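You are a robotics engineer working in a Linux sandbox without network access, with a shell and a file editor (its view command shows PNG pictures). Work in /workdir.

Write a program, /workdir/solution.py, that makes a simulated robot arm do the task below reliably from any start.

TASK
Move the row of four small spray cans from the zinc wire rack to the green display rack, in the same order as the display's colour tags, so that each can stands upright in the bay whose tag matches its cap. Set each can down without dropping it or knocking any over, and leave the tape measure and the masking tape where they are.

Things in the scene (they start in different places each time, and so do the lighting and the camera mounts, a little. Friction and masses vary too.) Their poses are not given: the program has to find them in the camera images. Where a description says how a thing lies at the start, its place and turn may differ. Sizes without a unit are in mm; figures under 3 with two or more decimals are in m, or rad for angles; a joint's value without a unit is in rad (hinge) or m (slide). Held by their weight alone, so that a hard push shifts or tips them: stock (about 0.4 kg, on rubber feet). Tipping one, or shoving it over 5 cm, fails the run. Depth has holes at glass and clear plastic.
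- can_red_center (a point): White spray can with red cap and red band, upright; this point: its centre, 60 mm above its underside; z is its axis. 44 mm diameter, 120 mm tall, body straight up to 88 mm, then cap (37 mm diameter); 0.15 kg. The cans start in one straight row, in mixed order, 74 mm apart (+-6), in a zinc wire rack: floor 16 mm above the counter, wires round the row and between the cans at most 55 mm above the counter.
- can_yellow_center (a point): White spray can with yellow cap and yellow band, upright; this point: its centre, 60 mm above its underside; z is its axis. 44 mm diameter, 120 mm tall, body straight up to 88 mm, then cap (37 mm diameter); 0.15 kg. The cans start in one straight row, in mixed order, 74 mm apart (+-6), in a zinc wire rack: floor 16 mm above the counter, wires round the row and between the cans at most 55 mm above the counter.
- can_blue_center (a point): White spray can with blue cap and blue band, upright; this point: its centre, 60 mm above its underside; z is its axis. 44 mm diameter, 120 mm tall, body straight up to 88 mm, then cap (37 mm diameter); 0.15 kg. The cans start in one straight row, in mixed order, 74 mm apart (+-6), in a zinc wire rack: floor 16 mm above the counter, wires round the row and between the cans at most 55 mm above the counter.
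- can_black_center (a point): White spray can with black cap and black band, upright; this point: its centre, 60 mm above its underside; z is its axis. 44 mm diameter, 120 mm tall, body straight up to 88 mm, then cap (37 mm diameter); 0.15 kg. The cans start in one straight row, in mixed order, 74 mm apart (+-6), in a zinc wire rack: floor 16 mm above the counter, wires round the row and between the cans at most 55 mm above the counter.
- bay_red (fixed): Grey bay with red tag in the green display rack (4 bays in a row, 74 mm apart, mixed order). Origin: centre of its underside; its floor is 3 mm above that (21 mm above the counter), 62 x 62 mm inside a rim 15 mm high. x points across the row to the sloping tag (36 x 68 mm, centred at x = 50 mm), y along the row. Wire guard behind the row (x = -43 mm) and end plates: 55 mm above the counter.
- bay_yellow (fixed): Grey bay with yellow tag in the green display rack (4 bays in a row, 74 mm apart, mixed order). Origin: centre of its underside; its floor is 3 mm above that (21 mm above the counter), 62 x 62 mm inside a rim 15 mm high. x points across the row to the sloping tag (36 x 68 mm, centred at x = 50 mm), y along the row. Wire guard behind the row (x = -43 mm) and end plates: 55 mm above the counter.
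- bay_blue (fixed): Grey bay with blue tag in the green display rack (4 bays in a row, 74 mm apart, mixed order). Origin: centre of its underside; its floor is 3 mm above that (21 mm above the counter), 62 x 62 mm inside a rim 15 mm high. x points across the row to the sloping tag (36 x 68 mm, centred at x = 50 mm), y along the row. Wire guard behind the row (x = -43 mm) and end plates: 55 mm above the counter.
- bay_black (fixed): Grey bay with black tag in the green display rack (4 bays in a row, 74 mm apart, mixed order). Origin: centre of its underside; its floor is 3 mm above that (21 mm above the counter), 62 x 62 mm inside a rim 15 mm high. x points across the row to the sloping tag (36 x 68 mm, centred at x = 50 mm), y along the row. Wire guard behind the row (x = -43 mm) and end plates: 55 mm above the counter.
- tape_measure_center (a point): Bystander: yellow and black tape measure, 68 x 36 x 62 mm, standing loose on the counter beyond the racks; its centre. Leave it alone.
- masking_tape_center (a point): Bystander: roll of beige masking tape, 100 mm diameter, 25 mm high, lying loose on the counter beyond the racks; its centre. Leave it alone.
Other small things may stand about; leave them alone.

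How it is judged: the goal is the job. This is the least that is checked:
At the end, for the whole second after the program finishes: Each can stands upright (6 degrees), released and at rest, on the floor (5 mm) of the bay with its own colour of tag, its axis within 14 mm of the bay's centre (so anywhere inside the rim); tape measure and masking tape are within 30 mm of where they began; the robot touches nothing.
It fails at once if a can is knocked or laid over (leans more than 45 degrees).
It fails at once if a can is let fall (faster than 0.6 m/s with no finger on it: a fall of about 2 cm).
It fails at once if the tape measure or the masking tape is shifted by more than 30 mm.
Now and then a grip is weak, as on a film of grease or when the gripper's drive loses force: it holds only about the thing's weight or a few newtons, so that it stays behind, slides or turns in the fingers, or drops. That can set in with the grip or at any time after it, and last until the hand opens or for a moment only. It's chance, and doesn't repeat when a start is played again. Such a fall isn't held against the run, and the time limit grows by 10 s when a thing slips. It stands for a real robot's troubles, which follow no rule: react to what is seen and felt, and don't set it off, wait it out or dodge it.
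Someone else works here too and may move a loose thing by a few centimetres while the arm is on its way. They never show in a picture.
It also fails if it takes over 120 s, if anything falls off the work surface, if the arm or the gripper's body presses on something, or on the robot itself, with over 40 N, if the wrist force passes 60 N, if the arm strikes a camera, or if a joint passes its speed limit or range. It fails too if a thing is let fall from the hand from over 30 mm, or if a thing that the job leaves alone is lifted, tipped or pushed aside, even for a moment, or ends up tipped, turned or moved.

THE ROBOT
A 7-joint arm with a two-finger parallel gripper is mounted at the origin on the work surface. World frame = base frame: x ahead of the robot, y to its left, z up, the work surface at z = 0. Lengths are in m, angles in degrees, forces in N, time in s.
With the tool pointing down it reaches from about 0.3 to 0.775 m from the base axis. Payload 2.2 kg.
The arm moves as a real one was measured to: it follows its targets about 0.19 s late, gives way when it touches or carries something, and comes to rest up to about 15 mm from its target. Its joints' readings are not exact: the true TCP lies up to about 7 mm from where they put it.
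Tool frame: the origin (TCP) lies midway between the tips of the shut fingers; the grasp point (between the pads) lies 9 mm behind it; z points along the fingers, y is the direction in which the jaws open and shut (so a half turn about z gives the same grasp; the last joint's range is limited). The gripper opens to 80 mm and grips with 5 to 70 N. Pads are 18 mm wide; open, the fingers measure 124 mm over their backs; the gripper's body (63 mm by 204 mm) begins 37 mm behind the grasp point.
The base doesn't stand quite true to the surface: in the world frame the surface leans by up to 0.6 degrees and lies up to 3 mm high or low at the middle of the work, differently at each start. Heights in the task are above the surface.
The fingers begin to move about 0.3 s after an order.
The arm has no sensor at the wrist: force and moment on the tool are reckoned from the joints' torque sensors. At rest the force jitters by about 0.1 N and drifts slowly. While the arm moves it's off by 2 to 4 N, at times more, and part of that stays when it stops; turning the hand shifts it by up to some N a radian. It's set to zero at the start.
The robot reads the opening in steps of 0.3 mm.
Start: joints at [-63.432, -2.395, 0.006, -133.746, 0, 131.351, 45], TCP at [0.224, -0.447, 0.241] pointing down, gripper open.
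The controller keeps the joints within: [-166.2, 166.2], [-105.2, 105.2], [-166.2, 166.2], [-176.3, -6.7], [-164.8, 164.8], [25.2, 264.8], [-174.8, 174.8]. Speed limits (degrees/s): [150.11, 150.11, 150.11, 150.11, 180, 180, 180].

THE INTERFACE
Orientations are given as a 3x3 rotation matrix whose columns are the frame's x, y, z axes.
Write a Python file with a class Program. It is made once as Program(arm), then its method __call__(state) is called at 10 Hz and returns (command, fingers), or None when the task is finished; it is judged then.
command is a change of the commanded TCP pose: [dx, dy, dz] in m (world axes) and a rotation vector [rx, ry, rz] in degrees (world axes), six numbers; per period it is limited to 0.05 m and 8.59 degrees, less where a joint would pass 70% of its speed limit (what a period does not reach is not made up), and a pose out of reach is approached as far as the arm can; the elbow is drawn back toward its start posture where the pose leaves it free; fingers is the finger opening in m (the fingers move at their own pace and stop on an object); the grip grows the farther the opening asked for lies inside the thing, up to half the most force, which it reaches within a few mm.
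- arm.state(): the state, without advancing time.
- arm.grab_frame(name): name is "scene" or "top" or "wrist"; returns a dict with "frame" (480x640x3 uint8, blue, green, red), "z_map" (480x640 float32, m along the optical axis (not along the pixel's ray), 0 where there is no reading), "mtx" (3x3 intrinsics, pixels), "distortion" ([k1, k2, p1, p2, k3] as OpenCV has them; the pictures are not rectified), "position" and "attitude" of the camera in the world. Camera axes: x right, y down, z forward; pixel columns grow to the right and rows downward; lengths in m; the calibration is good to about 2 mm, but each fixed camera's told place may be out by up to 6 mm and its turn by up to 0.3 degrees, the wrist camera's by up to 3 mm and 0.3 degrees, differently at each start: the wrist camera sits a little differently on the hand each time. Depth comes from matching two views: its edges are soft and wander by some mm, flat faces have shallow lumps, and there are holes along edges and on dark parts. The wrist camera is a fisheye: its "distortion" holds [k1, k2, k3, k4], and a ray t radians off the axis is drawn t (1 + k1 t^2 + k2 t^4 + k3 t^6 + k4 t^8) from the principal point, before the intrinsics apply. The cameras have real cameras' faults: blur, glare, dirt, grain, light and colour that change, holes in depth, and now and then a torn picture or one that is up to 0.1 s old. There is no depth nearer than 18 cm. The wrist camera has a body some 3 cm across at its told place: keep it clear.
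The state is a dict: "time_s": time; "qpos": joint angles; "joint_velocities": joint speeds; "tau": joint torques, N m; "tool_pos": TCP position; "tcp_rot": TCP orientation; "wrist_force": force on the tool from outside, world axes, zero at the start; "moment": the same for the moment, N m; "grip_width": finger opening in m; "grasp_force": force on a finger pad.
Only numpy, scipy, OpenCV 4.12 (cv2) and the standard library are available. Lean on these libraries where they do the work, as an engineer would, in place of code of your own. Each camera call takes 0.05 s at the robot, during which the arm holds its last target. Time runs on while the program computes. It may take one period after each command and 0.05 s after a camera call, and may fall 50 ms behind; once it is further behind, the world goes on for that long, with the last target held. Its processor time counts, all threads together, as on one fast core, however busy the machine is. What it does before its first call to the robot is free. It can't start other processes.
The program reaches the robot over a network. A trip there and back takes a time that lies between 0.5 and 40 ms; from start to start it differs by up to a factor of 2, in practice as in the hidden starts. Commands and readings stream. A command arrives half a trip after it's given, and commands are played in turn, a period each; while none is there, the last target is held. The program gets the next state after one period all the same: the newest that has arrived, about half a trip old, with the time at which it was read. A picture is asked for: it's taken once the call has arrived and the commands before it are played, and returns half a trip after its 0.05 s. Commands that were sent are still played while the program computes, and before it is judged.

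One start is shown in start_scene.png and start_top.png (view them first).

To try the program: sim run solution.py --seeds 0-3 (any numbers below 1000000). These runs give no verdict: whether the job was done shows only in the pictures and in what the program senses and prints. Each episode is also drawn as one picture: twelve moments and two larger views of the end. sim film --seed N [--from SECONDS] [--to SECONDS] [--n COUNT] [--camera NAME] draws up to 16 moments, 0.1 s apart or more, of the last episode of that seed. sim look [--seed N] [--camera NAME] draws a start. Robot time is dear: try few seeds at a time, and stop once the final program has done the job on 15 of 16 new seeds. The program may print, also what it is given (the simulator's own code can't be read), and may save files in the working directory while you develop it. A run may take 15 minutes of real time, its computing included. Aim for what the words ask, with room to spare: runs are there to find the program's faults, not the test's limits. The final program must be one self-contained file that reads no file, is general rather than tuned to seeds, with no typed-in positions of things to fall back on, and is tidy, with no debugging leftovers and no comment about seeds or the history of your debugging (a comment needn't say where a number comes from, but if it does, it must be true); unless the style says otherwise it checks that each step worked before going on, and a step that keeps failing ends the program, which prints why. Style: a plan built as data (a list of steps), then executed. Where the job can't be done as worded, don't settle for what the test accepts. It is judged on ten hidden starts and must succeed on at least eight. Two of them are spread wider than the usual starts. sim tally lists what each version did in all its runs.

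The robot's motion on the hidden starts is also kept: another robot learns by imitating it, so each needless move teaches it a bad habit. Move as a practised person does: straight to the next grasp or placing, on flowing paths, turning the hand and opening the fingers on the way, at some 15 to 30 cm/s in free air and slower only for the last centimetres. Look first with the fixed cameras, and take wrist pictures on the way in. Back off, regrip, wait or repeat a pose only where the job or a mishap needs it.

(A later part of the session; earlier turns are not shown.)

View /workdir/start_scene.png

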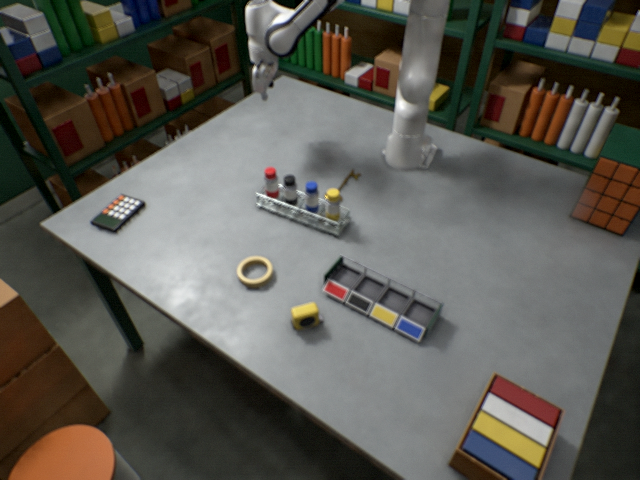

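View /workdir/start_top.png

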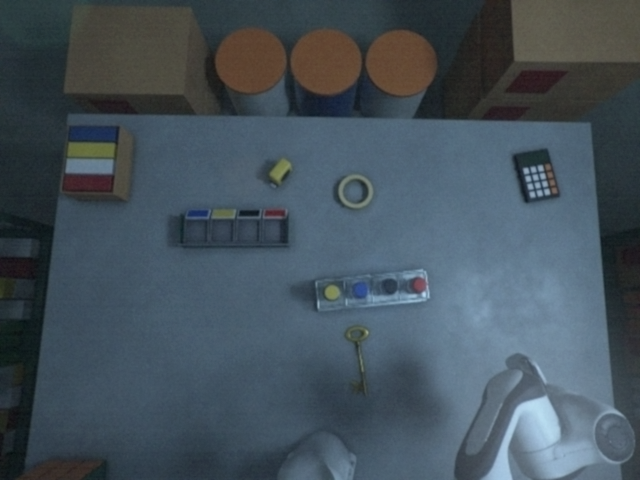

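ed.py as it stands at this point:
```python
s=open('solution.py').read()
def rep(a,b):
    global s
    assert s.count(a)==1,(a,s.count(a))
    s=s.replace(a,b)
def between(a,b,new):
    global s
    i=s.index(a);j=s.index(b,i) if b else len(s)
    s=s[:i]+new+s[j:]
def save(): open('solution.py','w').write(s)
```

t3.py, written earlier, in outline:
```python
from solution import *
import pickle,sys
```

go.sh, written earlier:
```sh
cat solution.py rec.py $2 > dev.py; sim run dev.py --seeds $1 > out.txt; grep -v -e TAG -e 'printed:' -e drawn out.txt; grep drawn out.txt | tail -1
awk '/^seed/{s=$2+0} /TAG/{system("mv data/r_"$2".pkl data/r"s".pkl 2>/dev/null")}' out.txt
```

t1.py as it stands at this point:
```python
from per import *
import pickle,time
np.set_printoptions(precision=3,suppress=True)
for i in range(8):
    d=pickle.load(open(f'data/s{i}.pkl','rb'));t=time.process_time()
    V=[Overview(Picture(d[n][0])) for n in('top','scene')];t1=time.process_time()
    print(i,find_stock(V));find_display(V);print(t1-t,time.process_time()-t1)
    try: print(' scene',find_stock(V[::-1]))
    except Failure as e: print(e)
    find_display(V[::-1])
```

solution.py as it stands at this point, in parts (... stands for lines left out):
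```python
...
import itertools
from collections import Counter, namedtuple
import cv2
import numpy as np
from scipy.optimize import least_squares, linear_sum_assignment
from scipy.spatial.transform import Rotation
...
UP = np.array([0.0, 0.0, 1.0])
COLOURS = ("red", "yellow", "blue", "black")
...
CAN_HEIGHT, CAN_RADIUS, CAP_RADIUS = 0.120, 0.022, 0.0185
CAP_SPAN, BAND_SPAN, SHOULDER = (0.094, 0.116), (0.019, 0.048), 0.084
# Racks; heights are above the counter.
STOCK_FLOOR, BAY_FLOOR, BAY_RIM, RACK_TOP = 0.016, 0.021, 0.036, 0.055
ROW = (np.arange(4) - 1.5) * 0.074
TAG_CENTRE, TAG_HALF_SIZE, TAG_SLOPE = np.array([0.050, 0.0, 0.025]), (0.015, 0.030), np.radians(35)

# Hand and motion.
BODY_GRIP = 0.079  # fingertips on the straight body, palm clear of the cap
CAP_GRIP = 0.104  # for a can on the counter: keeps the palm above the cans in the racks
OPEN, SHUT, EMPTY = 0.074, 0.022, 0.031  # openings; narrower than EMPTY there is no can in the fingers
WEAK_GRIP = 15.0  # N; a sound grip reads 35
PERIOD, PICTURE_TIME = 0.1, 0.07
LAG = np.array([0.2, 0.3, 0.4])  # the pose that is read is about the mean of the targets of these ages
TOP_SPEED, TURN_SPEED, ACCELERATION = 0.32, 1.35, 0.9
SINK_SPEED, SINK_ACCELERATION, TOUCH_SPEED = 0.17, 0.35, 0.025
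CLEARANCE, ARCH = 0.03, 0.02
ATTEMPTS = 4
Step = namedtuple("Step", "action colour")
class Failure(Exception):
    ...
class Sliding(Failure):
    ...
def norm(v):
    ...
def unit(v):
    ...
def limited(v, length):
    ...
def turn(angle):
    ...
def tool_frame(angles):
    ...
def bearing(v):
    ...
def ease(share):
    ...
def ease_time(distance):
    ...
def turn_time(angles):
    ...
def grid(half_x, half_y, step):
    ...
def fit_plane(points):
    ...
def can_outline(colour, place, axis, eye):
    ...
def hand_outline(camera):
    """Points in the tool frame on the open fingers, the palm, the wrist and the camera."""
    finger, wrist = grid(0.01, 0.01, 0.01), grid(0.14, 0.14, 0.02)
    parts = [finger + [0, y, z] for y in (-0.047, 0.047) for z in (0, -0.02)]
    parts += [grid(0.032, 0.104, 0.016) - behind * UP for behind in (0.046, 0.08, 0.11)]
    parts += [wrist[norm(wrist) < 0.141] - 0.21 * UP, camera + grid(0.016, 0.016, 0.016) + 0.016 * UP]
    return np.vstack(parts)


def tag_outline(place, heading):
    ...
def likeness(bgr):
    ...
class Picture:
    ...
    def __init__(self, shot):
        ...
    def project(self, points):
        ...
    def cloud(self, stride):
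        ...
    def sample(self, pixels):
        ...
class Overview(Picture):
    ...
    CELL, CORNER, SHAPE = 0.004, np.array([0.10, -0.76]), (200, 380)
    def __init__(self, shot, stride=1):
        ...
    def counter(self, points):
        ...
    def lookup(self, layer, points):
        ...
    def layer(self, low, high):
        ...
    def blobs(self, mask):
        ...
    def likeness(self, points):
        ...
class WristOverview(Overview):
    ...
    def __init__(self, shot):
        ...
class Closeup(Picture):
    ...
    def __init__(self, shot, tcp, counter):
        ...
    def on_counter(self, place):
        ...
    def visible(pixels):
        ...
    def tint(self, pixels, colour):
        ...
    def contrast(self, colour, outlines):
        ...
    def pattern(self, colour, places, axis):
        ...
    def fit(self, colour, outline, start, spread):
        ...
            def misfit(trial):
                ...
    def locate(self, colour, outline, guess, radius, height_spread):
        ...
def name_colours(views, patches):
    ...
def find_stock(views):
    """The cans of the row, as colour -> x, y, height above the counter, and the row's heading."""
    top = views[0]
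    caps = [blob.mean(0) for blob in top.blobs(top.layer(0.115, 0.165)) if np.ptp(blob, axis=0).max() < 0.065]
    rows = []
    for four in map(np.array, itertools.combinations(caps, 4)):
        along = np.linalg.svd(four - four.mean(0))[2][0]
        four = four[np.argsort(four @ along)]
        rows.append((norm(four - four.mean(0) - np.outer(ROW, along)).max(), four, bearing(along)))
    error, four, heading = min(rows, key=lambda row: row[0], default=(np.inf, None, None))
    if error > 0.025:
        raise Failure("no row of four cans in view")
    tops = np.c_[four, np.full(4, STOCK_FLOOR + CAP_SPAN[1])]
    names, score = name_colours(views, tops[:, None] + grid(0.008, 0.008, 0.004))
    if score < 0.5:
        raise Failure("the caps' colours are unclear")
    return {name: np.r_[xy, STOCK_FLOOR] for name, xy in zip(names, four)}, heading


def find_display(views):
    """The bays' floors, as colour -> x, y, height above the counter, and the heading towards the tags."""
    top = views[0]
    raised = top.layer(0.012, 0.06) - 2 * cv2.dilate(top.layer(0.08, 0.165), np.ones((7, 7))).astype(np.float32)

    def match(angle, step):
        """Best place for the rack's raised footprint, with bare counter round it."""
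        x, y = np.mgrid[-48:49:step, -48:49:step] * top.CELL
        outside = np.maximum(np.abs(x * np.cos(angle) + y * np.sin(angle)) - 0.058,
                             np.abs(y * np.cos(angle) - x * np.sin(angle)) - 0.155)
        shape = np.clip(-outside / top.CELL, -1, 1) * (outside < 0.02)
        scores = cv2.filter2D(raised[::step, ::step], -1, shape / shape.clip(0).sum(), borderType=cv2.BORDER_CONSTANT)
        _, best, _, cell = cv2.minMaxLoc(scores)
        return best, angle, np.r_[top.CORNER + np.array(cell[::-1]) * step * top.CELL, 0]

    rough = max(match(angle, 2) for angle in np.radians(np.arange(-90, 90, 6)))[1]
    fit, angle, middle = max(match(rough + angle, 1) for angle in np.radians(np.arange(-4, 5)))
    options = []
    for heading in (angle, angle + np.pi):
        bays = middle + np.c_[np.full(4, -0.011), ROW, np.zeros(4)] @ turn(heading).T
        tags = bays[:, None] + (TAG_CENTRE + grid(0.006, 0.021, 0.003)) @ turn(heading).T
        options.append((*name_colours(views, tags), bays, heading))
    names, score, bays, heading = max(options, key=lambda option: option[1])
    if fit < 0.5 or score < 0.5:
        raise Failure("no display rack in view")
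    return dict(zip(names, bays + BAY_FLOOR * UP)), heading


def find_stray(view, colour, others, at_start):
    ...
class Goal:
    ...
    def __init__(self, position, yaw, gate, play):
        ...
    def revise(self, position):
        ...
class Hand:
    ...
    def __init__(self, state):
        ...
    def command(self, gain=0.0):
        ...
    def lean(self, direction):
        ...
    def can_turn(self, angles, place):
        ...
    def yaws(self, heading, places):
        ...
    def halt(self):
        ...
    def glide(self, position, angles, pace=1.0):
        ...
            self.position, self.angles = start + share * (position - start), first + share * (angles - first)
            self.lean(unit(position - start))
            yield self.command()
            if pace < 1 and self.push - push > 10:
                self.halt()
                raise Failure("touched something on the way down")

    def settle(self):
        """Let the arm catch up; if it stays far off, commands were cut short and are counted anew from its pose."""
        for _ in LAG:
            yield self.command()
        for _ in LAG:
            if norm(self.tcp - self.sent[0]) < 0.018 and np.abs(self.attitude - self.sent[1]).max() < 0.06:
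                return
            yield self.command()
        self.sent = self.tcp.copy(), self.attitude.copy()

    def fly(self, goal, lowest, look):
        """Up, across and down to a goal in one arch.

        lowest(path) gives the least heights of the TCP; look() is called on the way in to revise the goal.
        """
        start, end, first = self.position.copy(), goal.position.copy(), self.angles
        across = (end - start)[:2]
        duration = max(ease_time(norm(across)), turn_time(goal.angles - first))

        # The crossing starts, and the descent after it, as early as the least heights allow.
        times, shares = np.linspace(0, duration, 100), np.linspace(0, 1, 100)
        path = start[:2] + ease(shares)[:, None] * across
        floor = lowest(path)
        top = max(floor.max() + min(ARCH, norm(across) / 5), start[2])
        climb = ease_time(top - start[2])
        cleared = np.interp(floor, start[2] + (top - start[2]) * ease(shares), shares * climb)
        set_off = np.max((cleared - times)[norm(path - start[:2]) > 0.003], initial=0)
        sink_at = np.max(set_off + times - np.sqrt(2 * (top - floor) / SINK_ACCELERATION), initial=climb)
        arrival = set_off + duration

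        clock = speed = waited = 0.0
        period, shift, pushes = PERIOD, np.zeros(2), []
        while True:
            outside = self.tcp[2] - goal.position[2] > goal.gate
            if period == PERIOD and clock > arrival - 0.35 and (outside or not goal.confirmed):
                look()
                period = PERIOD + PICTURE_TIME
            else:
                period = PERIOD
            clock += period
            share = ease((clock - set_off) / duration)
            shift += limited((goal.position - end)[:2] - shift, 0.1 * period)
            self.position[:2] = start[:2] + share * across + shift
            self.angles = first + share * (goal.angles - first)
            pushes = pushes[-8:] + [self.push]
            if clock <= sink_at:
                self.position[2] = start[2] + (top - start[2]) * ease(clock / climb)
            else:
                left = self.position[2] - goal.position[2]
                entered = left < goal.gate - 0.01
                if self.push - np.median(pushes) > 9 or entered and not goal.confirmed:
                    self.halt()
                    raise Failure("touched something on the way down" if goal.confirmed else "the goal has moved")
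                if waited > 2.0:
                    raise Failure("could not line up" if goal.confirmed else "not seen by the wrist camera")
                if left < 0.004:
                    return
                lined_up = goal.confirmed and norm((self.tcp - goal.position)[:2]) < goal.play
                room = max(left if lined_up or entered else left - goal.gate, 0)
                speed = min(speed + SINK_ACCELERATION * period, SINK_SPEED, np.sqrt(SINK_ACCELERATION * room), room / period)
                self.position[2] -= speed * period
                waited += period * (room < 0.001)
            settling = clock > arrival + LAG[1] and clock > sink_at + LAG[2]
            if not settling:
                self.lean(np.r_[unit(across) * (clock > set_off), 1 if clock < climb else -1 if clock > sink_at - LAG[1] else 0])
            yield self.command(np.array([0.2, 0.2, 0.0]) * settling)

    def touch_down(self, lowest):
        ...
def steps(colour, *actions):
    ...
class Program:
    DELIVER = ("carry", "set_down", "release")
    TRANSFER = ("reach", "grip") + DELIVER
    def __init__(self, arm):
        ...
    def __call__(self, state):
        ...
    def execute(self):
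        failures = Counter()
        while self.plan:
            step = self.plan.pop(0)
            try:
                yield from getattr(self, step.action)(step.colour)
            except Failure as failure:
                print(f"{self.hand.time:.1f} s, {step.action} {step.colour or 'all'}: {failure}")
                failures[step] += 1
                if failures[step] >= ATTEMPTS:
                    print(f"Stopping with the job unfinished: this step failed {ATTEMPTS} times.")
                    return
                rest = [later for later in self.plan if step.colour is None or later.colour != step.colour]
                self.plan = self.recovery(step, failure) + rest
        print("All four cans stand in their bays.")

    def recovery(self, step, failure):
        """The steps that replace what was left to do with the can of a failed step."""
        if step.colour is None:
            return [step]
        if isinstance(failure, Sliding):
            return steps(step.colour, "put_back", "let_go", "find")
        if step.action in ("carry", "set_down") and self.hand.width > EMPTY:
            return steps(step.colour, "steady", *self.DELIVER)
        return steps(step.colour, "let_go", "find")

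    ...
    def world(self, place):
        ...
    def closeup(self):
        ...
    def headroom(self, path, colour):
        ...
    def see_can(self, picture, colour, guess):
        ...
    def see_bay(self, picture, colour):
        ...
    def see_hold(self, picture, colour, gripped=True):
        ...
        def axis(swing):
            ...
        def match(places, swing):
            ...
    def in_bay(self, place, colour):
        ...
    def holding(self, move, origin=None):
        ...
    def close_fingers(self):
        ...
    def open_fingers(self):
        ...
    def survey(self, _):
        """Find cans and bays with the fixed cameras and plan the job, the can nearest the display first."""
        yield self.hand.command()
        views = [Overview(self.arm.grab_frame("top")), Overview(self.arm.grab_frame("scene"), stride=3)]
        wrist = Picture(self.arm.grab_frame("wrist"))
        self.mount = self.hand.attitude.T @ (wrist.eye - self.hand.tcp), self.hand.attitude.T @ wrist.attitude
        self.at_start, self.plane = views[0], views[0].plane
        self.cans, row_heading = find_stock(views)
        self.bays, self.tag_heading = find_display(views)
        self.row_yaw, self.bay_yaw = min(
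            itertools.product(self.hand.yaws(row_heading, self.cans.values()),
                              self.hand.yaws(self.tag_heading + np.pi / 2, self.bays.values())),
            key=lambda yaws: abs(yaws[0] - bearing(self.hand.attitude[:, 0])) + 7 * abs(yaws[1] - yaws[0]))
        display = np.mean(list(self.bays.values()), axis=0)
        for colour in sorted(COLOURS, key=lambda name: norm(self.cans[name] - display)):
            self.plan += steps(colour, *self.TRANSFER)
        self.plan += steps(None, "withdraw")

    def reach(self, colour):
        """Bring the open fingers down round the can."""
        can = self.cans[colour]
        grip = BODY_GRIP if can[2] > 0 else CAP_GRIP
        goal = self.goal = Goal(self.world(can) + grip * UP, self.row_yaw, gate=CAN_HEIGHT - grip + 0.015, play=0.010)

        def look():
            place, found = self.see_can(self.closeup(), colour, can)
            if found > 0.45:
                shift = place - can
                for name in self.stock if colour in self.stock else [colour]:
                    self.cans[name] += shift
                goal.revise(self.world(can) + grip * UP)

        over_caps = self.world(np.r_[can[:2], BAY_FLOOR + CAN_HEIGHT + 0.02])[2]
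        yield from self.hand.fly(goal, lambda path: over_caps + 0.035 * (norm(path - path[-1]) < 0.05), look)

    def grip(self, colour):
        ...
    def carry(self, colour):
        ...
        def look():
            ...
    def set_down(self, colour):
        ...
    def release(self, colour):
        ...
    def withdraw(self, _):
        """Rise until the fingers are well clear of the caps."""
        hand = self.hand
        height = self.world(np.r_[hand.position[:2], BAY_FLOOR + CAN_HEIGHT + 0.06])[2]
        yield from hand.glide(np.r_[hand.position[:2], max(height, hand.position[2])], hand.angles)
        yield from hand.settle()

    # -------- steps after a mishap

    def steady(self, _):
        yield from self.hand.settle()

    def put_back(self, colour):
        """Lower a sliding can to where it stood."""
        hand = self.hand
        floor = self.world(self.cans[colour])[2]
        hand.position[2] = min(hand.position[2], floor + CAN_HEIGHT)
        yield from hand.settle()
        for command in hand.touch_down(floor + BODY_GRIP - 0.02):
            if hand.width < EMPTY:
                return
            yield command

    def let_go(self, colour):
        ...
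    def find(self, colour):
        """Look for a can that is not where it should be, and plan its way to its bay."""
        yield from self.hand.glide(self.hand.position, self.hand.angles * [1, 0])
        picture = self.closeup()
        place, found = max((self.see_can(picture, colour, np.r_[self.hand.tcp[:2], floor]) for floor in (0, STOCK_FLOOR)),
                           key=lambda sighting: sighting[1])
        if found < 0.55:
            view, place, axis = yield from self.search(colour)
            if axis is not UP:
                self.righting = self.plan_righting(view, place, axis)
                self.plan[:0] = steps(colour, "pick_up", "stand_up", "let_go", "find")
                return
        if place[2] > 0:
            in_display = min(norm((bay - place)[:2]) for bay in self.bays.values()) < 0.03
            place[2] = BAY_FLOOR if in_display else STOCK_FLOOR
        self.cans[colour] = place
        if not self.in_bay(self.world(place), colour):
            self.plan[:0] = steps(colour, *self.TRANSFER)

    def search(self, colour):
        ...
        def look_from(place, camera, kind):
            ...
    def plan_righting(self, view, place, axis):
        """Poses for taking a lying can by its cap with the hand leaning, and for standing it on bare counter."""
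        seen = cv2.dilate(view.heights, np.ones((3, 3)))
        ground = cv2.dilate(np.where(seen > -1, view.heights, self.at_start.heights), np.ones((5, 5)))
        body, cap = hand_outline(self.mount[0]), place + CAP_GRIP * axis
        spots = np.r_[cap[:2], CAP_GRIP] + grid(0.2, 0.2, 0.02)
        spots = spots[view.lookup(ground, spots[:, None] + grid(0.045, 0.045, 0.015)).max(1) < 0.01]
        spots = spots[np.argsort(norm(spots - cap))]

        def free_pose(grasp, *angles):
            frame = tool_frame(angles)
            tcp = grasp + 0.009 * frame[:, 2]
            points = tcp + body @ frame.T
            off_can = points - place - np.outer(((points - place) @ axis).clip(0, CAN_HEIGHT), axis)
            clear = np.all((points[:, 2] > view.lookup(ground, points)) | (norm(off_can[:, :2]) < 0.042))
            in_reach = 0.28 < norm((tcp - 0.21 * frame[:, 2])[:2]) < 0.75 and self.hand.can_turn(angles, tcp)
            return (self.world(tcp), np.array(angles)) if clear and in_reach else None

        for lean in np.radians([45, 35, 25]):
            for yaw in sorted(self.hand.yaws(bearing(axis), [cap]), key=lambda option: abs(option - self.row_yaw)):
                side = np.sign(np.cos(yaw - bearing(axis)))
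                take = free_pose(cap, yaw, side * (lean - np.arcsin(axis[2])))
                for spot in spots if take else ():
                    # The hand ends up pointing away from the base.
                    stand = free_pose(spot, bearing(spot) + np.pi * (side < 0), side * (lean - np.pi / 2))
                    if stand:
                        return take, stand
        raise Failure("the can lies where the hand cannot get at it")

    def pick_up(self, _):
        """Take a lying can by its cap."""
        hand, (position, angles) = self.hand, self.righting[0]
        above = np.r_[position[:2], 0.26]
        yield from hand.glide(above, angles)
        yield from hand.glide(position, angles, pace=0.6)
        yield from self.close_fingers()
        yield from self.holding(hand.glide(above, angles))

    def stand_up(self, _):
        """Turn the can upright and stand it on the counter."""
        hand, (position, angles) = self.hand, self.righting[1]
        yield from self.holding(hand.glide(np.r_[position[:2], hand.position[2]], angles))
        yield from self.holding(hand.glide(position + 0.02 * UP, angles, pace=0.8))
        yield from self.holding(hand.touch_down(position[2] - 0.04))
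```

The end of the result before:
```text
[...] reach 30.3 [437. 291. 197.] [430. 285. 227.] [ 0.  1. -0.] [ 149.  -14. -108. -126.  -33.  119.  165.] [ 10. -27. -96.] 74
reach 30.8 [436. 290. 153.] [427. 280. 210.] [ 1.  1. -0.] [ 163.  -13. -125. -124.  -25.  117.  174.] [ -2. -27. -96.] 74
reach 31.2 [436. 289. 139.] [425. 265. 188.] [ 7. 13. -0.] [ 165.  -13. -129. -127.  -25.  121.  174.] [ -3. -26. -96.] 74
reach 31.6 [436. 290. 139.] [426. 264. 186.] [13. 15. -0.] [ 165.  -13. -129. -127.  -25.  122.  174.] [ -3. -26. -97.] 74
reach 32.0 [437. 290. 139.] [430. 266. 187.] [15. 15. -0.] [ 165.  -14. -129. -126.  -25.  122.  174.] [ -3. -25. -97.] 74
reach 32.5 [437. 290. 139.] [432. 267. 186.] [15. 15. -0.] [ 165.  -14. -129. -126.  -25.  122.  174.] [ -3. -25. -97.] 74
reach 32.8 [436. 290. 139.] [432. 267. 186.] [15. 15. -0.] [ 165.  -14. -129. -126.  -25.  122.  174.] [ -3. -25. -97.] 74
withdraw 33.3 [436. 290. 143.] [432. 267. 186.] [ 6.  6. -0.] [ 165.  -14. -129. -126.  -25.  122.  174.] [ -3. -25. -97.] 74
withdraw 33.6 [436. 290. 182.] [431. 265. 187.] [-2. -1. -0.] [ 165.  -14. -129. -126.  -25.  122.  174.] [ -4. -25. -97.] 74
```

```bash
cd /workdir; python3 - <<'E'
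from ed import *
rep("grid(0.14, 0.14, 0.02)","grid(0.08, 0.08, 0.02)");rep("norm(wrist) < 0.141","norm(wrist) < 0.081")
rep('''            in_reach = 0.28 < norm((tcp - 0.21 * frame[:, 2])[:2]) < 0.75 and self.hand.can_turn(angles, tcp)
            return (self.world(tcp), np.array(angles)) if clear and in_reach else None
''','''            in_reach = 0.33 < norm((tcp - 0.21 * frame[:, 2])[:2]) < 0.75 and self.hand.can_turn(angles, tcp)
            singular = frame[:2, 2] @ unit(tcp[:2]) > 0.15  # pointing outward, the hand lines up with the forearm
            return (self.world(tcp), np.array(angles)) if clear and in_reach and not singular else None
''')
rep("[45, 35, 25]","[45, 35, 25, 15, 5]")
rep('''                    # The hand ends up pointing away from the base.
                    stand = free_pose(spot, bearing(spot) + np.pi * (side < 0),''','''                    stand = free_pose(spot, bearing(spot) + np.pi / 2,''')
rep("        spots = spots[np.argsort","        spots = spots[np.abs(norm(spots[:, :2]) - 0.5) < 0.13]\n        spots = spots[np.argsort")
rep('''        yield from hand.glide(above, angles)
''','''        yield from hand.swing(above, angles)
''')
rep("self.holding(hand.glide(np.r_[position[:2], hand.position[2]], angles))","self.holding(hand.swing(np.r_[position[:2], hand.position[2]], angles))")
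rep('''    def settle(self):''','''    def swing(self, position, angles):
        """From one leaning pose to another, pointing down while the yaw changes."""
        yield from self.glide(self.position, self.angles * [1, 0])
        yield from self.glide(position, angles * [1, 0])
        yield from self.glide(position, angles)
        yield from self.settle()

    def settle(self):''')
rep("        yield from self.hand.glide(self.hand.position, self.hand.angles * [1, 0])\n","        if self.hand.angles[1]:\n            yield from self.hand.swing(self.hand.position, np.array([self.row_yaw, 0]))\n")
rep("        arrival = set_off + duration\n","        arrival = set_off + duration\n        calm_at = max(arrival + LAG[1], sink_at + LAG[2])  # from then on, a sideways error is not mere lag\n")
rep('''            shift += limited((goal.position - end)[:2] - shift, 0.1 * period)
''','''            correction = (goal.position - end)[:2] - shift
            shift += limited(correction, 0.1 * period)
            if norm(correction) > 0.005:
                calm_at = max(calm_at, clock + LAG[2])
''')
rep('''            settling = clock > arrival + LAG[1] and clock > sink_at + LAG[2]
            if not settling:''','''            if clock < calm_at:''')
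rep("* settling)","* (clock >= calm_at))")
save()
E
bash go.sh 9,12 inj3.py; python3 an.py sum 9 12
```

```text
seed 9: ran (43.08 s, 0.17 s of it while the program computed)
  peaks (forces smoothed over 0.04 s; joint_speed as a share of its limit): {'wrist_N': 9.64, 'joint_speed': 0.43}
    11.0 s, carry yellow: test: laid over
    All four cans stand in their bays.
seed 12: ran (41.26 s, 0.23 s of it while the program computed)
  peaks (forces smoothed over 0.04 s; joint_speed as a share of its limit): {'wrist_N': 6.98, 'joint_speed': 0.47}
    12.4 s, carry black: test: laid over
    All four cans stand in their bays.
2 run
seed 12 drawn, picture: /workdir/pics/film_29_12.png
seed 9
  grip     yellow 4.5 [ 0.2 -0.7 -2.6] w43.2 f35 [-0.5  0.  76.4 -0.4] [67, 94, 94, 88, 96, 94, 83, 77] []
  grip     yellow 37.2 [ 0.6  0.9 -1.9] w36.3 f35 [  0.8   0.  102.2  -0.2] [67, 94, 94, 88, 96, 94, 83, 77] []
  set_down yellow 40.1 [ 1.3 -0.2  0.7] w36.3 f35 [ 3.2 -0.8 96.  -0.7] [77, 60, 75] [41, 39, 43]
seed 12
  grip     black  5.7 [-3.4  0.9  0.7] w42.9 f35 [-0.1  0.  79.6 -0.3] [40, 37, 70, 64, 80, 82, 77, 67] []
  grip     black  34.5 [ 0.9  1.2 -1.2] w36.3 f35 [ -0.8   0.  102.9  -0.4] [40, 37, 70, 64, 80, 82, 77, 67] []
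  set_down black  38.2 [ 1.7  0.7 -3.2] w36.3 f35 [  1.6  -0.  100.    0. ] [50, 100, 100, 100] [38, 48, 62, 64]
```

```bash
cd /workdir; python3 - <<'E'
from ed import *
between("    top = views[0]\n    caps =","    rows = []",'''    caps = []
    for view, low in itertools.product(views, (0.115, 0.095)):  # later maps fill in what the earlier ones miss
        for blob in view.blobs(view.layer(low, 0.165)):
            if np.ptp(blob, axis=0).max() < 0.065 and all(norm(blob.mean(0) - cap) > 0.04 for cap in caps):
                caps.append(blob.mean(0))
''')
rep("stride=3","stride=2")
rep('''        if step.colour is None:
            return [step]''','''        if step.action == "survey":
            return steps(None, "stand_aside", "survey")''')
rep("if step.colour is None or later.colour != step.colour","if later.colour != step.colour")
rep('''    def steady(self, _):''','''    def stand_aside(self, _):
        """Swing a little further out of the cameras' view."""
        hand = self.hand
        away = np.copysign(0.15, hand.position[1])
        yield from hand.glide(turn(away) @ hand.position, hand.angles + [away, 0])
        yield from hand.settle()
        yield from hand.settle()

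    def steady(self, _):''')
rep('''        yield from hand.settle()
        yield from hand.settle()
''','''        yield from hand.settle()
''')
rep('''        wrist = Picture(self.arm.grab_frame("wrist"))
        self.mount =''','''        if self.mount is None:
            wrist = Picture(self.arm.grab_frame("wrist"))
            self.mount =''')
rep('''        grip = BODY_GRIP if can[2] > 0 else CAP_GRIP
''','''        offsets = (np.array(list(self.cans.values())) - can) @ turn(self.row_yaw)
        under_palm = np.all(np.abs(offsets[:, :2]) < (0.06, 0.13), axis=1)
        grip = CAP_GRIP if np.any(offsets[under_palm, 2] > 0.001) else BODY_GRIP
''')
rep("# for a can on the counter: keeps the palm above the cans in the racks","# keeps the palm above a can that stands higher close by")
save()
E
cat > t5.py <<'E'
from t3 import *
import time
sets=[(f's{i}',[pickle.load(open(f'data/s{i}.pkl','rb'))[n][1] for n in('top','scene')]) for i in range(8)]
sets+=[(f'r{i}',[dec(x) for x in pickle.load(open(f'data/r{i}.pkl','rb'))[1][:2]]) for i in range(8,13)]
for n,(a,b) in sets:
    t=time.process_time();V=[Overview(a),Overview(b,2)];c,h=find_stock(V);find_display(V);out=[];t=time.process_time()-t
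    for k,p in c.items():
        z=a['z_map'].copy();u=V[0].project(np.array([[*p[:2],.136]]))[0];cv2.circle(z,u.astype(int).tolist(),10,0,-1)
        try: c2,_=find_stock([Overview({**a,'z_map':z}),V[1]]);out.append(round(max(norm(c2[j]-c[j]) for j in c)*1e3))
        except Failure: out.append('X')
    print(n,out,round(t,2))
E
python3 t5.py; awk 'length>125{print FILENAME": "FNR}' solution.py; sed -n '/- motion$/,$p' solution.py
```

```text
s0 [4, 5, 9, 2] 0.51
s1 [17, 15, 10, 10] 0.59
s2 [9, 9, 11, 8] 0.59
s3 [5, 4, 7, 9] 0.57
s4 [16, 5, 4, 10] 0.56
s5 [14, 6, 12, 7] 0.56
s6 [19, 12, 17, 8] 0.56
s7 [20, 6, 3, 15] 0.6
r8 [9, 16, 16, 15] 0.59
r9 [3, 3, 8, 6] 0.6
r10 [9, 10, 15, 16] 0.58
r11 [13, 18, 16, 10] 0.58
r12 [9, 7, 'X', 11] 0.58
solution.py: 300
solution.py: 550
# ---------------------------------------------------------------- motion

class Goal:
    """Where a move is to end; pictures taken on the way revise it."""

    def __init__(self, position, yaw, gate, play):
        self.position, self.angles = position, np.array([yaw, 0.0])
        self.gate, self.play = gate, play  # below the gate's height over the goal, only this much sideways play
        self.sightings = 0
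        self.confirmed = False

    def revise(self, position):
        self.confirmed = self.sightings > 0 and norm((position - self.position)[:2]) < 0.006
        self.position = 0.7 * position + 0.3 * self.position if self.confirmed else position
        self.sightings += 1


class Hand:
    """Turns wanted poses into commands. Its moves are generators that yield one command a period."""

    def __init__(self, state):
        self.state = state
        self.position, self.angles = self.tcp.copy(), np.array([bearing(self.attitude[:, 0]), 0.0])
        self.sent = self.tcp.copy(), self.attitude.copy()
        self.last_joint = np.radians(state["qpos"][6]) - bearing(self.tcp) + self.angles[0]  # at no bearing and no yaw
        self.trim = np.zeros(3)  # added to the wanted position, against friction and sag
        self.fingers = OPEN
        self.history = [np.r_[self.time - 1, self.position]]

    tcp = property(lambda self: np.asarray(self.state["tool_pos"]))
    attitude = property(lambda self: np.asarray(self.state["tcp_rot"]))
    time = property(lambda self: self.state["time_s"])
    width = property(lambda self: self.state["grip_width"])
    push = property(lambda self: self.state["wrist_force"][2])

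    def command(self, gain=0.0):
        """The command for the wanted pose; gain is the share of the tracking error taken into the trim."""
        self.history = self.history[-8:] + [np.r_[self.time, self.position]]
        times, *track = np.transpose(self.history)
        due = np.array([np.interp(self.time - LAG, times, values).mean() for values in track])
        self.trim = np.clip(self.trim + gain * (due - self.tcp), -0.015, 0.015)
        shift = limited(self.position + self.trim - self.sent[0], 0.049)
        twist = limited(Rotation.from_matrix(tool_frame(self.angles) @ self.sent[1].T).as_rotvec(), np.radians(8.4))
        self.sent = self.sent[0] + shift, Rotation.from_rotvec(twist).as_matrix() @ self.sent[1]
        return np.r_[shift, np.degrees(twist)], self.fingers

    def lean(self, direction):
        """Draw the trim towards what friction calls for: the arm stops short, and strays outward as it rises."""
        outward = unit(self.position * [1, 1, 0]) * (0.002 * (self.fingers == SHUT) - 0.004 * direction[2])
        self.trim += 0.5 * (0.003 * direction * [1, 1, 0] + outward - self.trim)

    def can_turn(self, angles, place):
        """Whether the last joint stays well in range at a place; leaning sideways turns it too."""
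        yaw = angles[0] - bearing(place)
        return abs(self.last_joint - yaw + 1.3 * angles[1] * np.sin(yaw)) < 2.8

    def yaws(self, heading, places):
        """The yaws along a heading, either way round, that the hand can take at all the places."""
        return [yaw for yaw in heading + np.pi * np.arange(-3, 4) if all(self.can_turn([yaw, 0], at) for at in places)]

    def halt(self):
        """Take back the part of the move that the arm has not yet made."""
        self.position = self.tcp.copy()

    def glide(self, position, angles, pace=1.0):
        """A straight move; a slow one stops if the hand meets something."""
        start, first, push = self.position.copy(), self.angles, self.push
        duration = max(ease_time(norm(position - start)), turn_time(angles - first)) / pace
        for clock in np.arange(PERIOD, duration + PERIOD, PERIOD):
            share = ease(clock / duration)
            self.position, self.angles = start + share * (position - start), first + share * (angles - first)
            self.lean(unit(position - start))
            yield self.command()
            if pace < 1 and self.push - push > 10:
                self.halt()
                raise Failure("touched something on the way down")

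    def swing(self, position, angles):
        """From one leaning pose to another, pointing down while the yaw changes."""
        yield from self.glide(self.position, self.angles * [1, 0])
        yield from self.glide(position, angles * [1, 0])
        yield from self.glide(position, angles)
        yield from self.settle()

    def settle(self):
        """Let the arm catch up; if it stays far off, commands were cut short and are counted anew from its pose."""
        for _ in LAG:
            yield self.command()
        for _ in LAG:
            if norm(self.tcp - self.sent[0]) < 0.018 and np.abs(self.attitude - self.sent[1]).max() < 0.06:
                return
            yield self.command()
        self.sent = self.tcp.copy(), self.attitude.copy()

    def fly(self, goal, lowest, look):
        """Up, across and down to a goal in one arch.

        lowest(path) gives the least heights of the TCP; look() is called on the way in to revise the goal.
        """
        start, end, first = self.position.copy(), goal.position.copy(), self.angles
        across = (end - start)[:2]
        duration = max(ease_time(norm(across)), turn_time(goal.angles - first))

        # The crossing starts, and the descent after it, as early as the least heights allow.
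        times, shares = np.linspace(0, duration, 100), np.linspace(0, 1, 100)
        path = start[:2] + ease(shares)[:, None] * across
        floor = lowest(path)
        top = max(floor.max() + min(ARCH, norm(across) / 5), start[2])
        climb = ease_time(top - start[2])
        cleared = np.interp(floor, start[2] + (top - start[2]) * ease(shares), shares * climb)
        set_off = np.max((cleared - times)[norm(path - start[:2]) > 0.003], initial=0)
        sink_at = np.max(set_off + times - np.sqrt(2 * (top - floor) / SINK_ACCELERATION), initial=climb)
        arrival = set_off + duration
        calm_at = max(arrival + LAG[1], sink_at + LAG[2])  # from then on, a sideways error is not mere lag

        clock = speed = waited = 0.0
        period, shift, pushes = PERIOD, np.zeros(2), []
        while True:
            outside = self.tcp[2] - goal.position[2] > goal.gate
            if period == PERIOD and clock > arrival - 0.35 and (outside or not goal.confirmed):
                look()
                period = PERIOD + PICTURE_TIME
            else:
                period = PERIOD
            clock += period
            share = ease((clock - set_off) / duration)
            correction = (goal.position - end)[:2] - shift
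            shift += limited(correction, 0.1 * period)
            if norm(correction) > 0.005:
                calm_at = max(calm_at, clock + LAG[2])
            self.position[:2] = start[:2] + share * across + shift
            self.angles = first + share * (goal.angles - first)
            pushes = pushes[-8:] + [self.push]
            if clock <= sink_at:
                self.position[2] = start[2] + (top - start[2]) * ease(clock / climb)
            else:
                left = self.position[2] - goal.position[2]
                entered = left < goal.gate - 0.01
                if self.push - np.median(pushes) > 9 or entered and not goal.confirmed:
                    self.halt()
                    raise Failure("touched something on the way down" if goal.confirmed else "the goal has moved")
                if waited > 2.0:
                    raise Failure("could not line up" if goal.confirmed else "not seen by the wrist camera")
                if left < 0.004:
                    return
                lined_up = goal.confirmed and norm((self.tcp - goal.position)[:2]) < goal.play
                room = max(left if lined_up or entered else left - goal.gate, 0)
                speed = min(speed + SINK_ACCELERATION * period, SINK_SPEED, np.sqrt(SINK_ACCELERATION * room), room / period)
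                self.position[2] -= speed * period
                waited += period * (room < 0.001)
            if clock < calm_at:
                self.lean(np.r_[unit(across) * (clock > set_off), 1 if clock < climb else -1 if clock > sink_at - LAG[1] else 0])
            yield self.command(np.array([0.2, 0.2, 0.0]) * (clock >= calm_at))

    def touch_down(self, lowest):
        """Lower gently until what is held stands on something, then stop pressing."""
        pushes, heights = [self.push], [self.tcp[2]]
        while self.position[2] > lowest:
            self.position[2] -= TOUCH_SPEED * PERIOD
            yield self.command(np.array([0.15, 0.15, 0.0]))
            pushes.append(self.push)
            heights.append(self.tcp[2])
            load = self.push - np.min(pushes)
            stalled = len(heights) > 4 and heights[-3] - heights[-1] < 0.001
            if load > 9 or stalled and load > 4:
                self.position[2] = self.tcp[2]
                return
        raise Failure("felt nothing under the can")


# ---------------------------------------------------------------- the job

def steps(colour, *actions):
    return [Step(action, colour) for action in actions]


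class Program:
    DELIVER = ("carry", "set_down", "release")
    TRANSFER = ("reach", "grip") + DELIVER

    def __init__(self, arm):
        self.arm = arm
        self.hand = None
        self.cans, self.bays = {}, {}  # colour -> x, y, height above the counter
        self.stock = set(COLOURS)  # the cans that are still in the wire rack
        self.row_yaw = self.bay_yaw = self.tag_heading = 0.0
        self.plane = None  # of the counter
        self.mount = None  # the wrist camera's position and attitude in the tool frame
        self.at_start = None  # the top camera's first view
        self.goal = None
        self.righting = None  # the hand's poses for gripping a fallen can and for standing it up
        self.held = None  # the held can's place in the tool frame, and its swing between the pads
        self.grip_width = 0.0
        self.plan = steps(None, "survey")
        self.commands = self.execute()

    def __call__(self, state):
        self.hand = self.hand or Hand(state)
        self.hand.state = state
        return next(self.commands, None)

    def execute(self):
        failures = Counter()
        while self.plan:
            step = self.plan.pop(0)
            try:
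                yield from getattr(self, step.action)(step.colour)
            except Failure as failure:
                print(f"{self.hand.time:.1f} s, {step.action} {step.colour or 'all'}: {failure}")
                failures[step] += 1
                if failures[step] >= ATTEMPTS:
                    print(f"Stopping with the job unfinished: this step failed {ATTEMPTS} times.")
                    return
                rest = [later for later in self.plan if later.colour != step.colour]
                self.plan = self.recovery(step, failure) + rest
        print("All four cans stand in their bays.")

    def recovery(self, step, failure):
        """The steps that replace what was left to do with the can of a failed step."""
        if step.action == "survey":
            return steps(None, "stand_aside", "survey")
        if isinstance(failure, Sliding):
            return steps(step.colour, "put_back", "let_go", "find")
        if step.action in ("carry", "set_down") and self.hand.width > EMPTY:
            return steps(step.colour, "steady", *self.DELIVER)
        return steps(step.colour, "let_go", "find")

    # -------- helpers

    def world(self, place):
        """From x, y and height above the counter to the world frame."""
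        return place + (self.plane @ np.r_[place[:2], 1]) * UP

    def closeup(self):
        picture = Closeup(self.arm.grab_frame("wrist"), self.hand.tcp, self.plane)
        self.plane = 0.3 * self.plane + 0.7 * picture.plane
        return picture

    def headroom(self, path, colour):
        """World heights that clear the racks and the other cans along a path."""
        heights = np.full(len(path), RACK_TOP)
        for other, place in self.cans.items():
            if other != colour:
                near = norm(path - place[:2]) < 2 * CAN_RADIUS + 0.017
                heights[near] = np.maximum(heights[near], place[2] + CAN_HEIGHT)
        return heights + CLEARANCE + path @ self.plane[:2] + self.plane[2]

    def see_can(self, picture, colour, guess):
        """The place of a can that stands near a guess, and the share of its outline that was found."""
        place, found = picture.locate(colour, lambda at: can_outline(colour, at, UP, picture.eye),
                                      picture.on_counter(guess) + guess[2] * UP, 0.06, 0.001)
        return np.r_[place[:2], guess[2]], found

    def see_bay(self, picture, colour):
        """Correct the display's place by a bay's tag; returns whether the tag was seen."""
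        place, found = picture.locate(colour, lambda at: tag_outline(at, self.tag_heading),
                                      picture.on_counter(self.bays[colour]), 0.033, 0.0002)
        if found > 0.55:
            shift = (place - self.bays[colour])[:2]
            for bay in self.bays.values():
                bay[:2] += shift
        return found > 0.55

    def see_hold(self, picture, colour, gripped=True):
        """Update how the can sits between the fingers; returns its place in the world, or None if it isn't there."""
        frame = picture.attitude @ self.mount[1].T
        tcp = picture.eye - frame @ self.mount[0]

        def axis(swing):
            return frame @ [np.sin(swing), 0, -np.cos(swing)]

        def match(places, swing):
            return picture.pattern(colour, tcp + places @ frame.T, axis(swing))

        # A gripped can may have swung, and if the fingers are no longer on its body it may have slid as well.
        hangs = self.held[2:3] if self.hand.width > 0.0415 else np.arange(SHOULDER, CAN_HEIGHT, 0.002)
        pivot = self.held[0] + self.held[2] * np.tan(self.held[3])
        start, best = self.held, match(self.held[None, :3], self.held[3])[0] + 0.12
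        for swing in np.radians(np.arange(-20, 21)) if gripped else ():
            places = np.c_[pivot - hangs * np.tan(swing), np.full(len(hangs), self.held[1]), hangs]
            scores = match(places, swing)
            if scores.max() > max(best, 0.6):
                start, best = np.r_[places[scores.argmax()], swing], scores.max()
        held, found = picture.fit(colour, lambda x: can_outline(colour, tcp + frame @ x[:3], axis(x[3]), picture.eye),
                                  start, np.array([0.0007, 0.003, 0.00005, 0.007]))
        if found < 0.2:
            return None
        self.held = held
        return tcp + frame @ held[:3]

    def in_bay(self, place, colour):
        """Whether a can at a place in the world stands on the floor of its bay."""
        miss = place - self.world(self.bays[colour])
        return norm(miss[:2]) < 0.011 and -0.015 < miss[2] < 0.011

    def holding(self, move, origin=None):
        """Pass on a move's commands while the can is in the fingers, and firmly so when over its origin."""
        hand = self.hand
        for command in move:
            yield command
            weak = hand.width < self.grip_width - 0.002 or hand.state["grasp_force"] < WEAK_GRIP
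            if weak and origin is not None and norm((hand.tcp - origin)[:2]) < 0.01:
                hand.position[:2] = origin[:2]
                raise Sliding("the grip is giving way")
            if hand.width < EMPTY:
                raise Failure("the can slipped out of the fingers")

    def close_fingers(self):
        hand = self.hand
        hand.fingers = SHUT
        for _ in range(15):
            yield hand.command(0.15 * (hand.width > 0.055))
            if hand.width < EMPTY or hand.width < 0.045 and hand.state["grasp_force"] > WEAK_GRIP:
                break
        if not EMPTY < hand.width < 0.047:
            raise Failure("the fingers did not close on the can")
        self.grip_width = min(hand.width, 2 * CAN_RADIUS - 0.001)

    def open_fingers(self):
        self.hand.fingers = OPEN
        for _ in range(20):
            if self.hand.width > 2 * CAN_RADIUS + 0.001:
                return
            yield self.hand.command()
        raise Failure("the fingers did not open")

    # -------- steps

    def survey(self, _):
        """Find cans and bays with the fixed cameras and plan the job, the can nearest the display first."""
        yield self.hand.command()
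        views = [Overview(self.arm.grab_frame("top")), Overview(self.arm.grab_frame("scene"), stride=2)]
        if self.mount is None:
            wrist = Picture(self.arm.grab_frame("wrist"))
            self.mount = self.hand.attitude.T @ (wrist.eye - self.hand.tcp), self.hand.attitude.T @ wrist.attitude
        self.at_start, self.plane = views[0], views[0].plane
        self.cans, row_heading = find_stock(views)
        self.bays, self.tag_heading = find_display(views)
        self.row_yaw, self.bay_yaw = min(
            itertools.product(self.hand.yaws(row_heading, self.cans.values()),
                              self.hand.yaws(self.tag_heading + np.pi / 2, self.bays.values())),
            key=lambda yaws: abs(yaws[0] - bearing(self.hand.attitude[:, 0])) + 7 * abs(yaws[1] - yaws[0]))
        display = np.mean(list(self.bays.values()), axis=0)
        for colour in sorted(COLOURS, key=lambda name: norm(self.cans[name] - display)):
            self.plan += steps(colour, *self.TRANSFER)
        self.plan += steps(None, "withdraw")

    def reach(self, colour):
        """Bring the open fingers down round the can."""
        can = self.cans[colour]
        offsets = (np.array(list(self.cans.values())) - can) @ turn(self.row_yaw)
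        under_palm = np.all(np.abs(offsets[:, :2]) < (0.06, 0.13), axis=1)
        grip = CAP_GRIP if np.any(offsets[under_palm, 2] > 0.001) else BODY_GRIP
        goal = self.goal = Goal(self.world(can) + grip * UP, self.row_yaw, gate=CAN_HEIGHT - grip + 0.015, play=0.010)

        def look():
            place, found = self.see_can(self.closeup(), colour, can)
            if found > 0.45:
                shift = place - can
                for name in self.stock if colour in self.stock else [colour]:
                    self.cans[name] += shift
                goal.revise(self.world(can) + grip * UP)

        over_caps = self.world(np.r_[can[:2], BAY_FLOOR + CAN_HEIGHT + 0.02])[2]
        yield from self.hand.fly(goal, lambda path: over_caps + 0.035 * (norm(path - path[-1]) < 0.05), look)

    def grip(self, colour):
        hand = self.hand
        hand.position = self.goal.position.copy()
        yield from self.close_fingers()
        offset = hand.attitude.T @ (self.world(self.cans[colour]) - hand.tcp)
        sideways = 0 if self.held is None else self.held[1]  # the jaws centre every can alike
        self.held = np.array([offset[0], sideways, offset[2], hand.attitude[2, 0]])

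    def carry(self, colour):
        """Lift the can out and bring it down into its bay, to just above the floor."""
        hand, gap = self.hand, 0.006 * UP
        goal = self.goal = Goal(self.world(self.bays[colour]) + gap - tool_frame([self.bay_yaw, 0]) @ self.held[:3],
                                self.bay_yaw, gate=BAY_RIM - BAY_FLOOR + 0.004, play=0.007)

        def look():
            picture = self.closeup()
            self.see_hold(picture, colour)
            if self.see_bay(picture, colour):
                goal.revise(self.world(self.bays[colour]) + gap - hand.attitude @ self.held[:3])

        self.stock.discard(colour)
        flight = hand.fly(goal, lambda path: self.headroom(path, colour) + self.held[2], look)
        yield from self.holding(flight, origin=self.cans[colour])

    def set_down(self, colour):
        yield from self.holding(self.hand.touch_down(self.goal.position[2] - 0.06))
        if not self.in_bay(self.hand.tcp + self.hand.attitude @ self.held[:3], colour):
            place = self.see_hold(self.closeup(), colour)
            if place is None or not self.in_bay(place, colour):
                raise Failure("the can did not come down on the bay's floor")

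    def release(self, colour):
        yield from self.open_fingers()
        picture = self.closeup()
        self.see_bay(picture, colour)
        place = self.see_hold(picture, colour, gripped=False)
        self.cans[colour] = self.bays[colour].copy()
        if place is None or not self.in_bay(place, colour):
            raise Failure("the can does not stand in its bay")

    def withdraw(self, _):
        """Rise until the fingers are well clear of the caps."""
        hand = self.hand
        height = self.world(np.r_[hand.position[:2], BAY_FLOOR + CAN_HEIGHT + 0.06])[2]
        yield from hand.glide(np.r_[hand.position[:2], max(height, hand.position[2])], hand.angles)
        yield from hand.settle()

    # -------- steps after a mishap

    def stand_aside(self, _):
        """Swing a little further out of the cameras' view."""
        hand = self.hand
        away = np.copysign(0.15, hand.position[1])
        yield from hand.glide(turn(away) @ hand.position, hand.angles + [away, 0])
        yield from hand.settle()

    def steady(self, _):
        yield from self.hand.settle()

    def put_back(self, colour):
        """Lower a sliding can to where it stood."""
        hand = self.hand
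        floor = self.world(self.cans[colour])[2]
        hand.position[2] = min(hand.position[2], floor + CAN_HEIGHT)
        yield from hand.settle()
        for command in hand.touch_down(floor + BODY_GRIP - 0.02):
            if hand.width < EMPTY:
                return
            yield command

    def let_go(self, colour):
        yield from self.open_fingers()
        yield from self.withdraw(colour)

    def find(self, colour):
        """Look for a can that is not where it should be, and plan its way to its bay."""
        if self.hand.angles[1]:
            yield from self.hand.swing(self.hand.position, np.array([self.row_yaw, 0]))
        picture = self.closeup()
        place, found = max((self.see_can(picture, colour, np.r_[self.hand.tcp[:2], floor]) for floor in (0, STOCK_FLOOR)),
                           key=lambda sighting: sighting[1])
        if found < 0.55:
            view, place, axis = yield from self.search(colour)
            if axis is not UP:
                self.righting = self.plan_righting(view, place, axis)
                self.plan[:0] = steps(colour, "pick_up", "stand_up", "let_go", "find")
                return
        if place[2] > 0:
            in_display = min(norm((bay - place)[:2]) for bay in self.bays.values()) < 0.03
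            place[2] = BAY_FLOOR if in_display else STOCK_FLOOR
        self.cans[colour] = place
        if not self.in_bay(self.world(place), colour):
            self.plan[:0] = steps(colour, *self.TRANSFER)

    def search(self, colour):
        """Look round from higher up; failing that, swing out of the top camera's way and ask it."""
        hand = self.hand
        others = np.array([place for name, place in self.cans.items() if name != colour])

        def look_from(place, camera, kind):
            yield from hand.glide(np.r_[limited(place[:2], 0.7), 0.26], np.array([self.row_yaw, 0]))
            yield from hand.settle()
            view = kind(self.arm.grab_frame(camera))
            return view, find_stray(view, colour, others, self.at_start)

        view, can = yield from look_from(hand.position, "wrist", WristOverview)
        if can is None:
            aside = turn(-np.copysign(0.8, hand.position[1])) @ unit(hand.position * [1, 1, 0]) * 0.4
            view, can = yield from look_from(aside, "top", Overview)
        if can is not None and (not isinstance(view, WristOverview) or norm((can[0] - hand.tcp)[:2]) > 0.1):
            view, can = yield from look_from(can[0] + can[1] * CAN_HEIGHT / 2, "wrist", WristOverview)
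        if can is None:
            raise Failure("the can is nowhere to be seen")
        return (view, *can)

    def plan_righting(self, view, place, axis):
        """Poses for taking a lying can by its cap with the hand leaning, and for standing it on bare counter."""
        seen = cv2.dilate(view.heights, np.ones((3, 3)))
        ground = cv2.dilate(np.where(seen > -1, view.heights, self.at_start.heights), np.ones((5, 5)))
        body, cap = hand_outline(self.mount[0]), place + CAP_GRIP * axis
        spots = np.r_[cap[:2], CAP_GRIP] + grid(0.2, 0.2, 0.02)
        spots = spots[view.lookup(ground, spots[:, None] + grid(0.045, 0.045, 0.015)).max(1) < 0.01]
        spots = spots[np.abs(norm(spots[:, :2]) - 0.5) < 0.13]
        spots = spots[np.argsort(norm(spots - cap))]

        def free_pose(grasp, *angles):
            frame = tool_frame(angles)
            tcp = grasp + 0.009 * frame[:, 2]
            points = tcp + body @ frame.T
            off_can = points - place - np.outer(((points - place) @ axis).clip(0, CAN_HEIGHT), axis)
            clear = np.all((points[:, 2] > view.lookup(ground, points)) | (norm(off_can[:, :2]) < 0.042))
            in_reach = 0.33 < norm((tcp - 0.21 * frame[:, 2])[:2]) < 0.75 and self.hand.can_turn(angles, tcp)
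            singular = frame[:2, 2] @ unit(tcp[:2]) > 0.15  # pointing outward, the hand lines up with the forearm
            return (self.world(tcp), np.array(angles)) if clear and in_reach and not singular else None

        for lean in np.radians([45, 35, 25, 15, 5]):
            for yaw in sorted(self.hand.yaws(bearing(axis), [cap]), key=lambda option: abs(option - self.row_yaw)):
                side = np.sign(np.cos(yaw - bearing(axis)))
                take = free_pose(cap, yaw, side * (lean - np.arcsin(axis[2])))
                for spot in spots if take else ():
                    stand = free_pose(spot, bearing(spot) + np.pi / 2, side * (lean - np.pi / 2))
                    if stand:
                        return take, stand
        raise Failure("the can lies where the hand cannot get at it")

    def pick_up(self, _):
        """Take a lying can by its cap."""
        hand, (position, angles) = self.hand, self.righting[0]
        above = np.r_[position[:2], 0.26]
        yield from hand.swing(above, angles)
        yield from hand.glide(position, angles, pace=0.6)
        yield from self.close_fingers()
        yield from self.holding(hand.glide(above, angles))

    def stand_up(self, _):
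        """Turn the can upright and stand it on the counter."""
        hand, (position, angles) = self.hand, self.righting[1]
        yield from self.holding(hand.swing(np.r_[position[:2], hand.position[2]], angles))
        yield from self.holding(hand.glide(position + 0.02 * UP, angles, pace=0.8))
        yield from self.holding(hand.touch_down(position[2] - 0.04))
```

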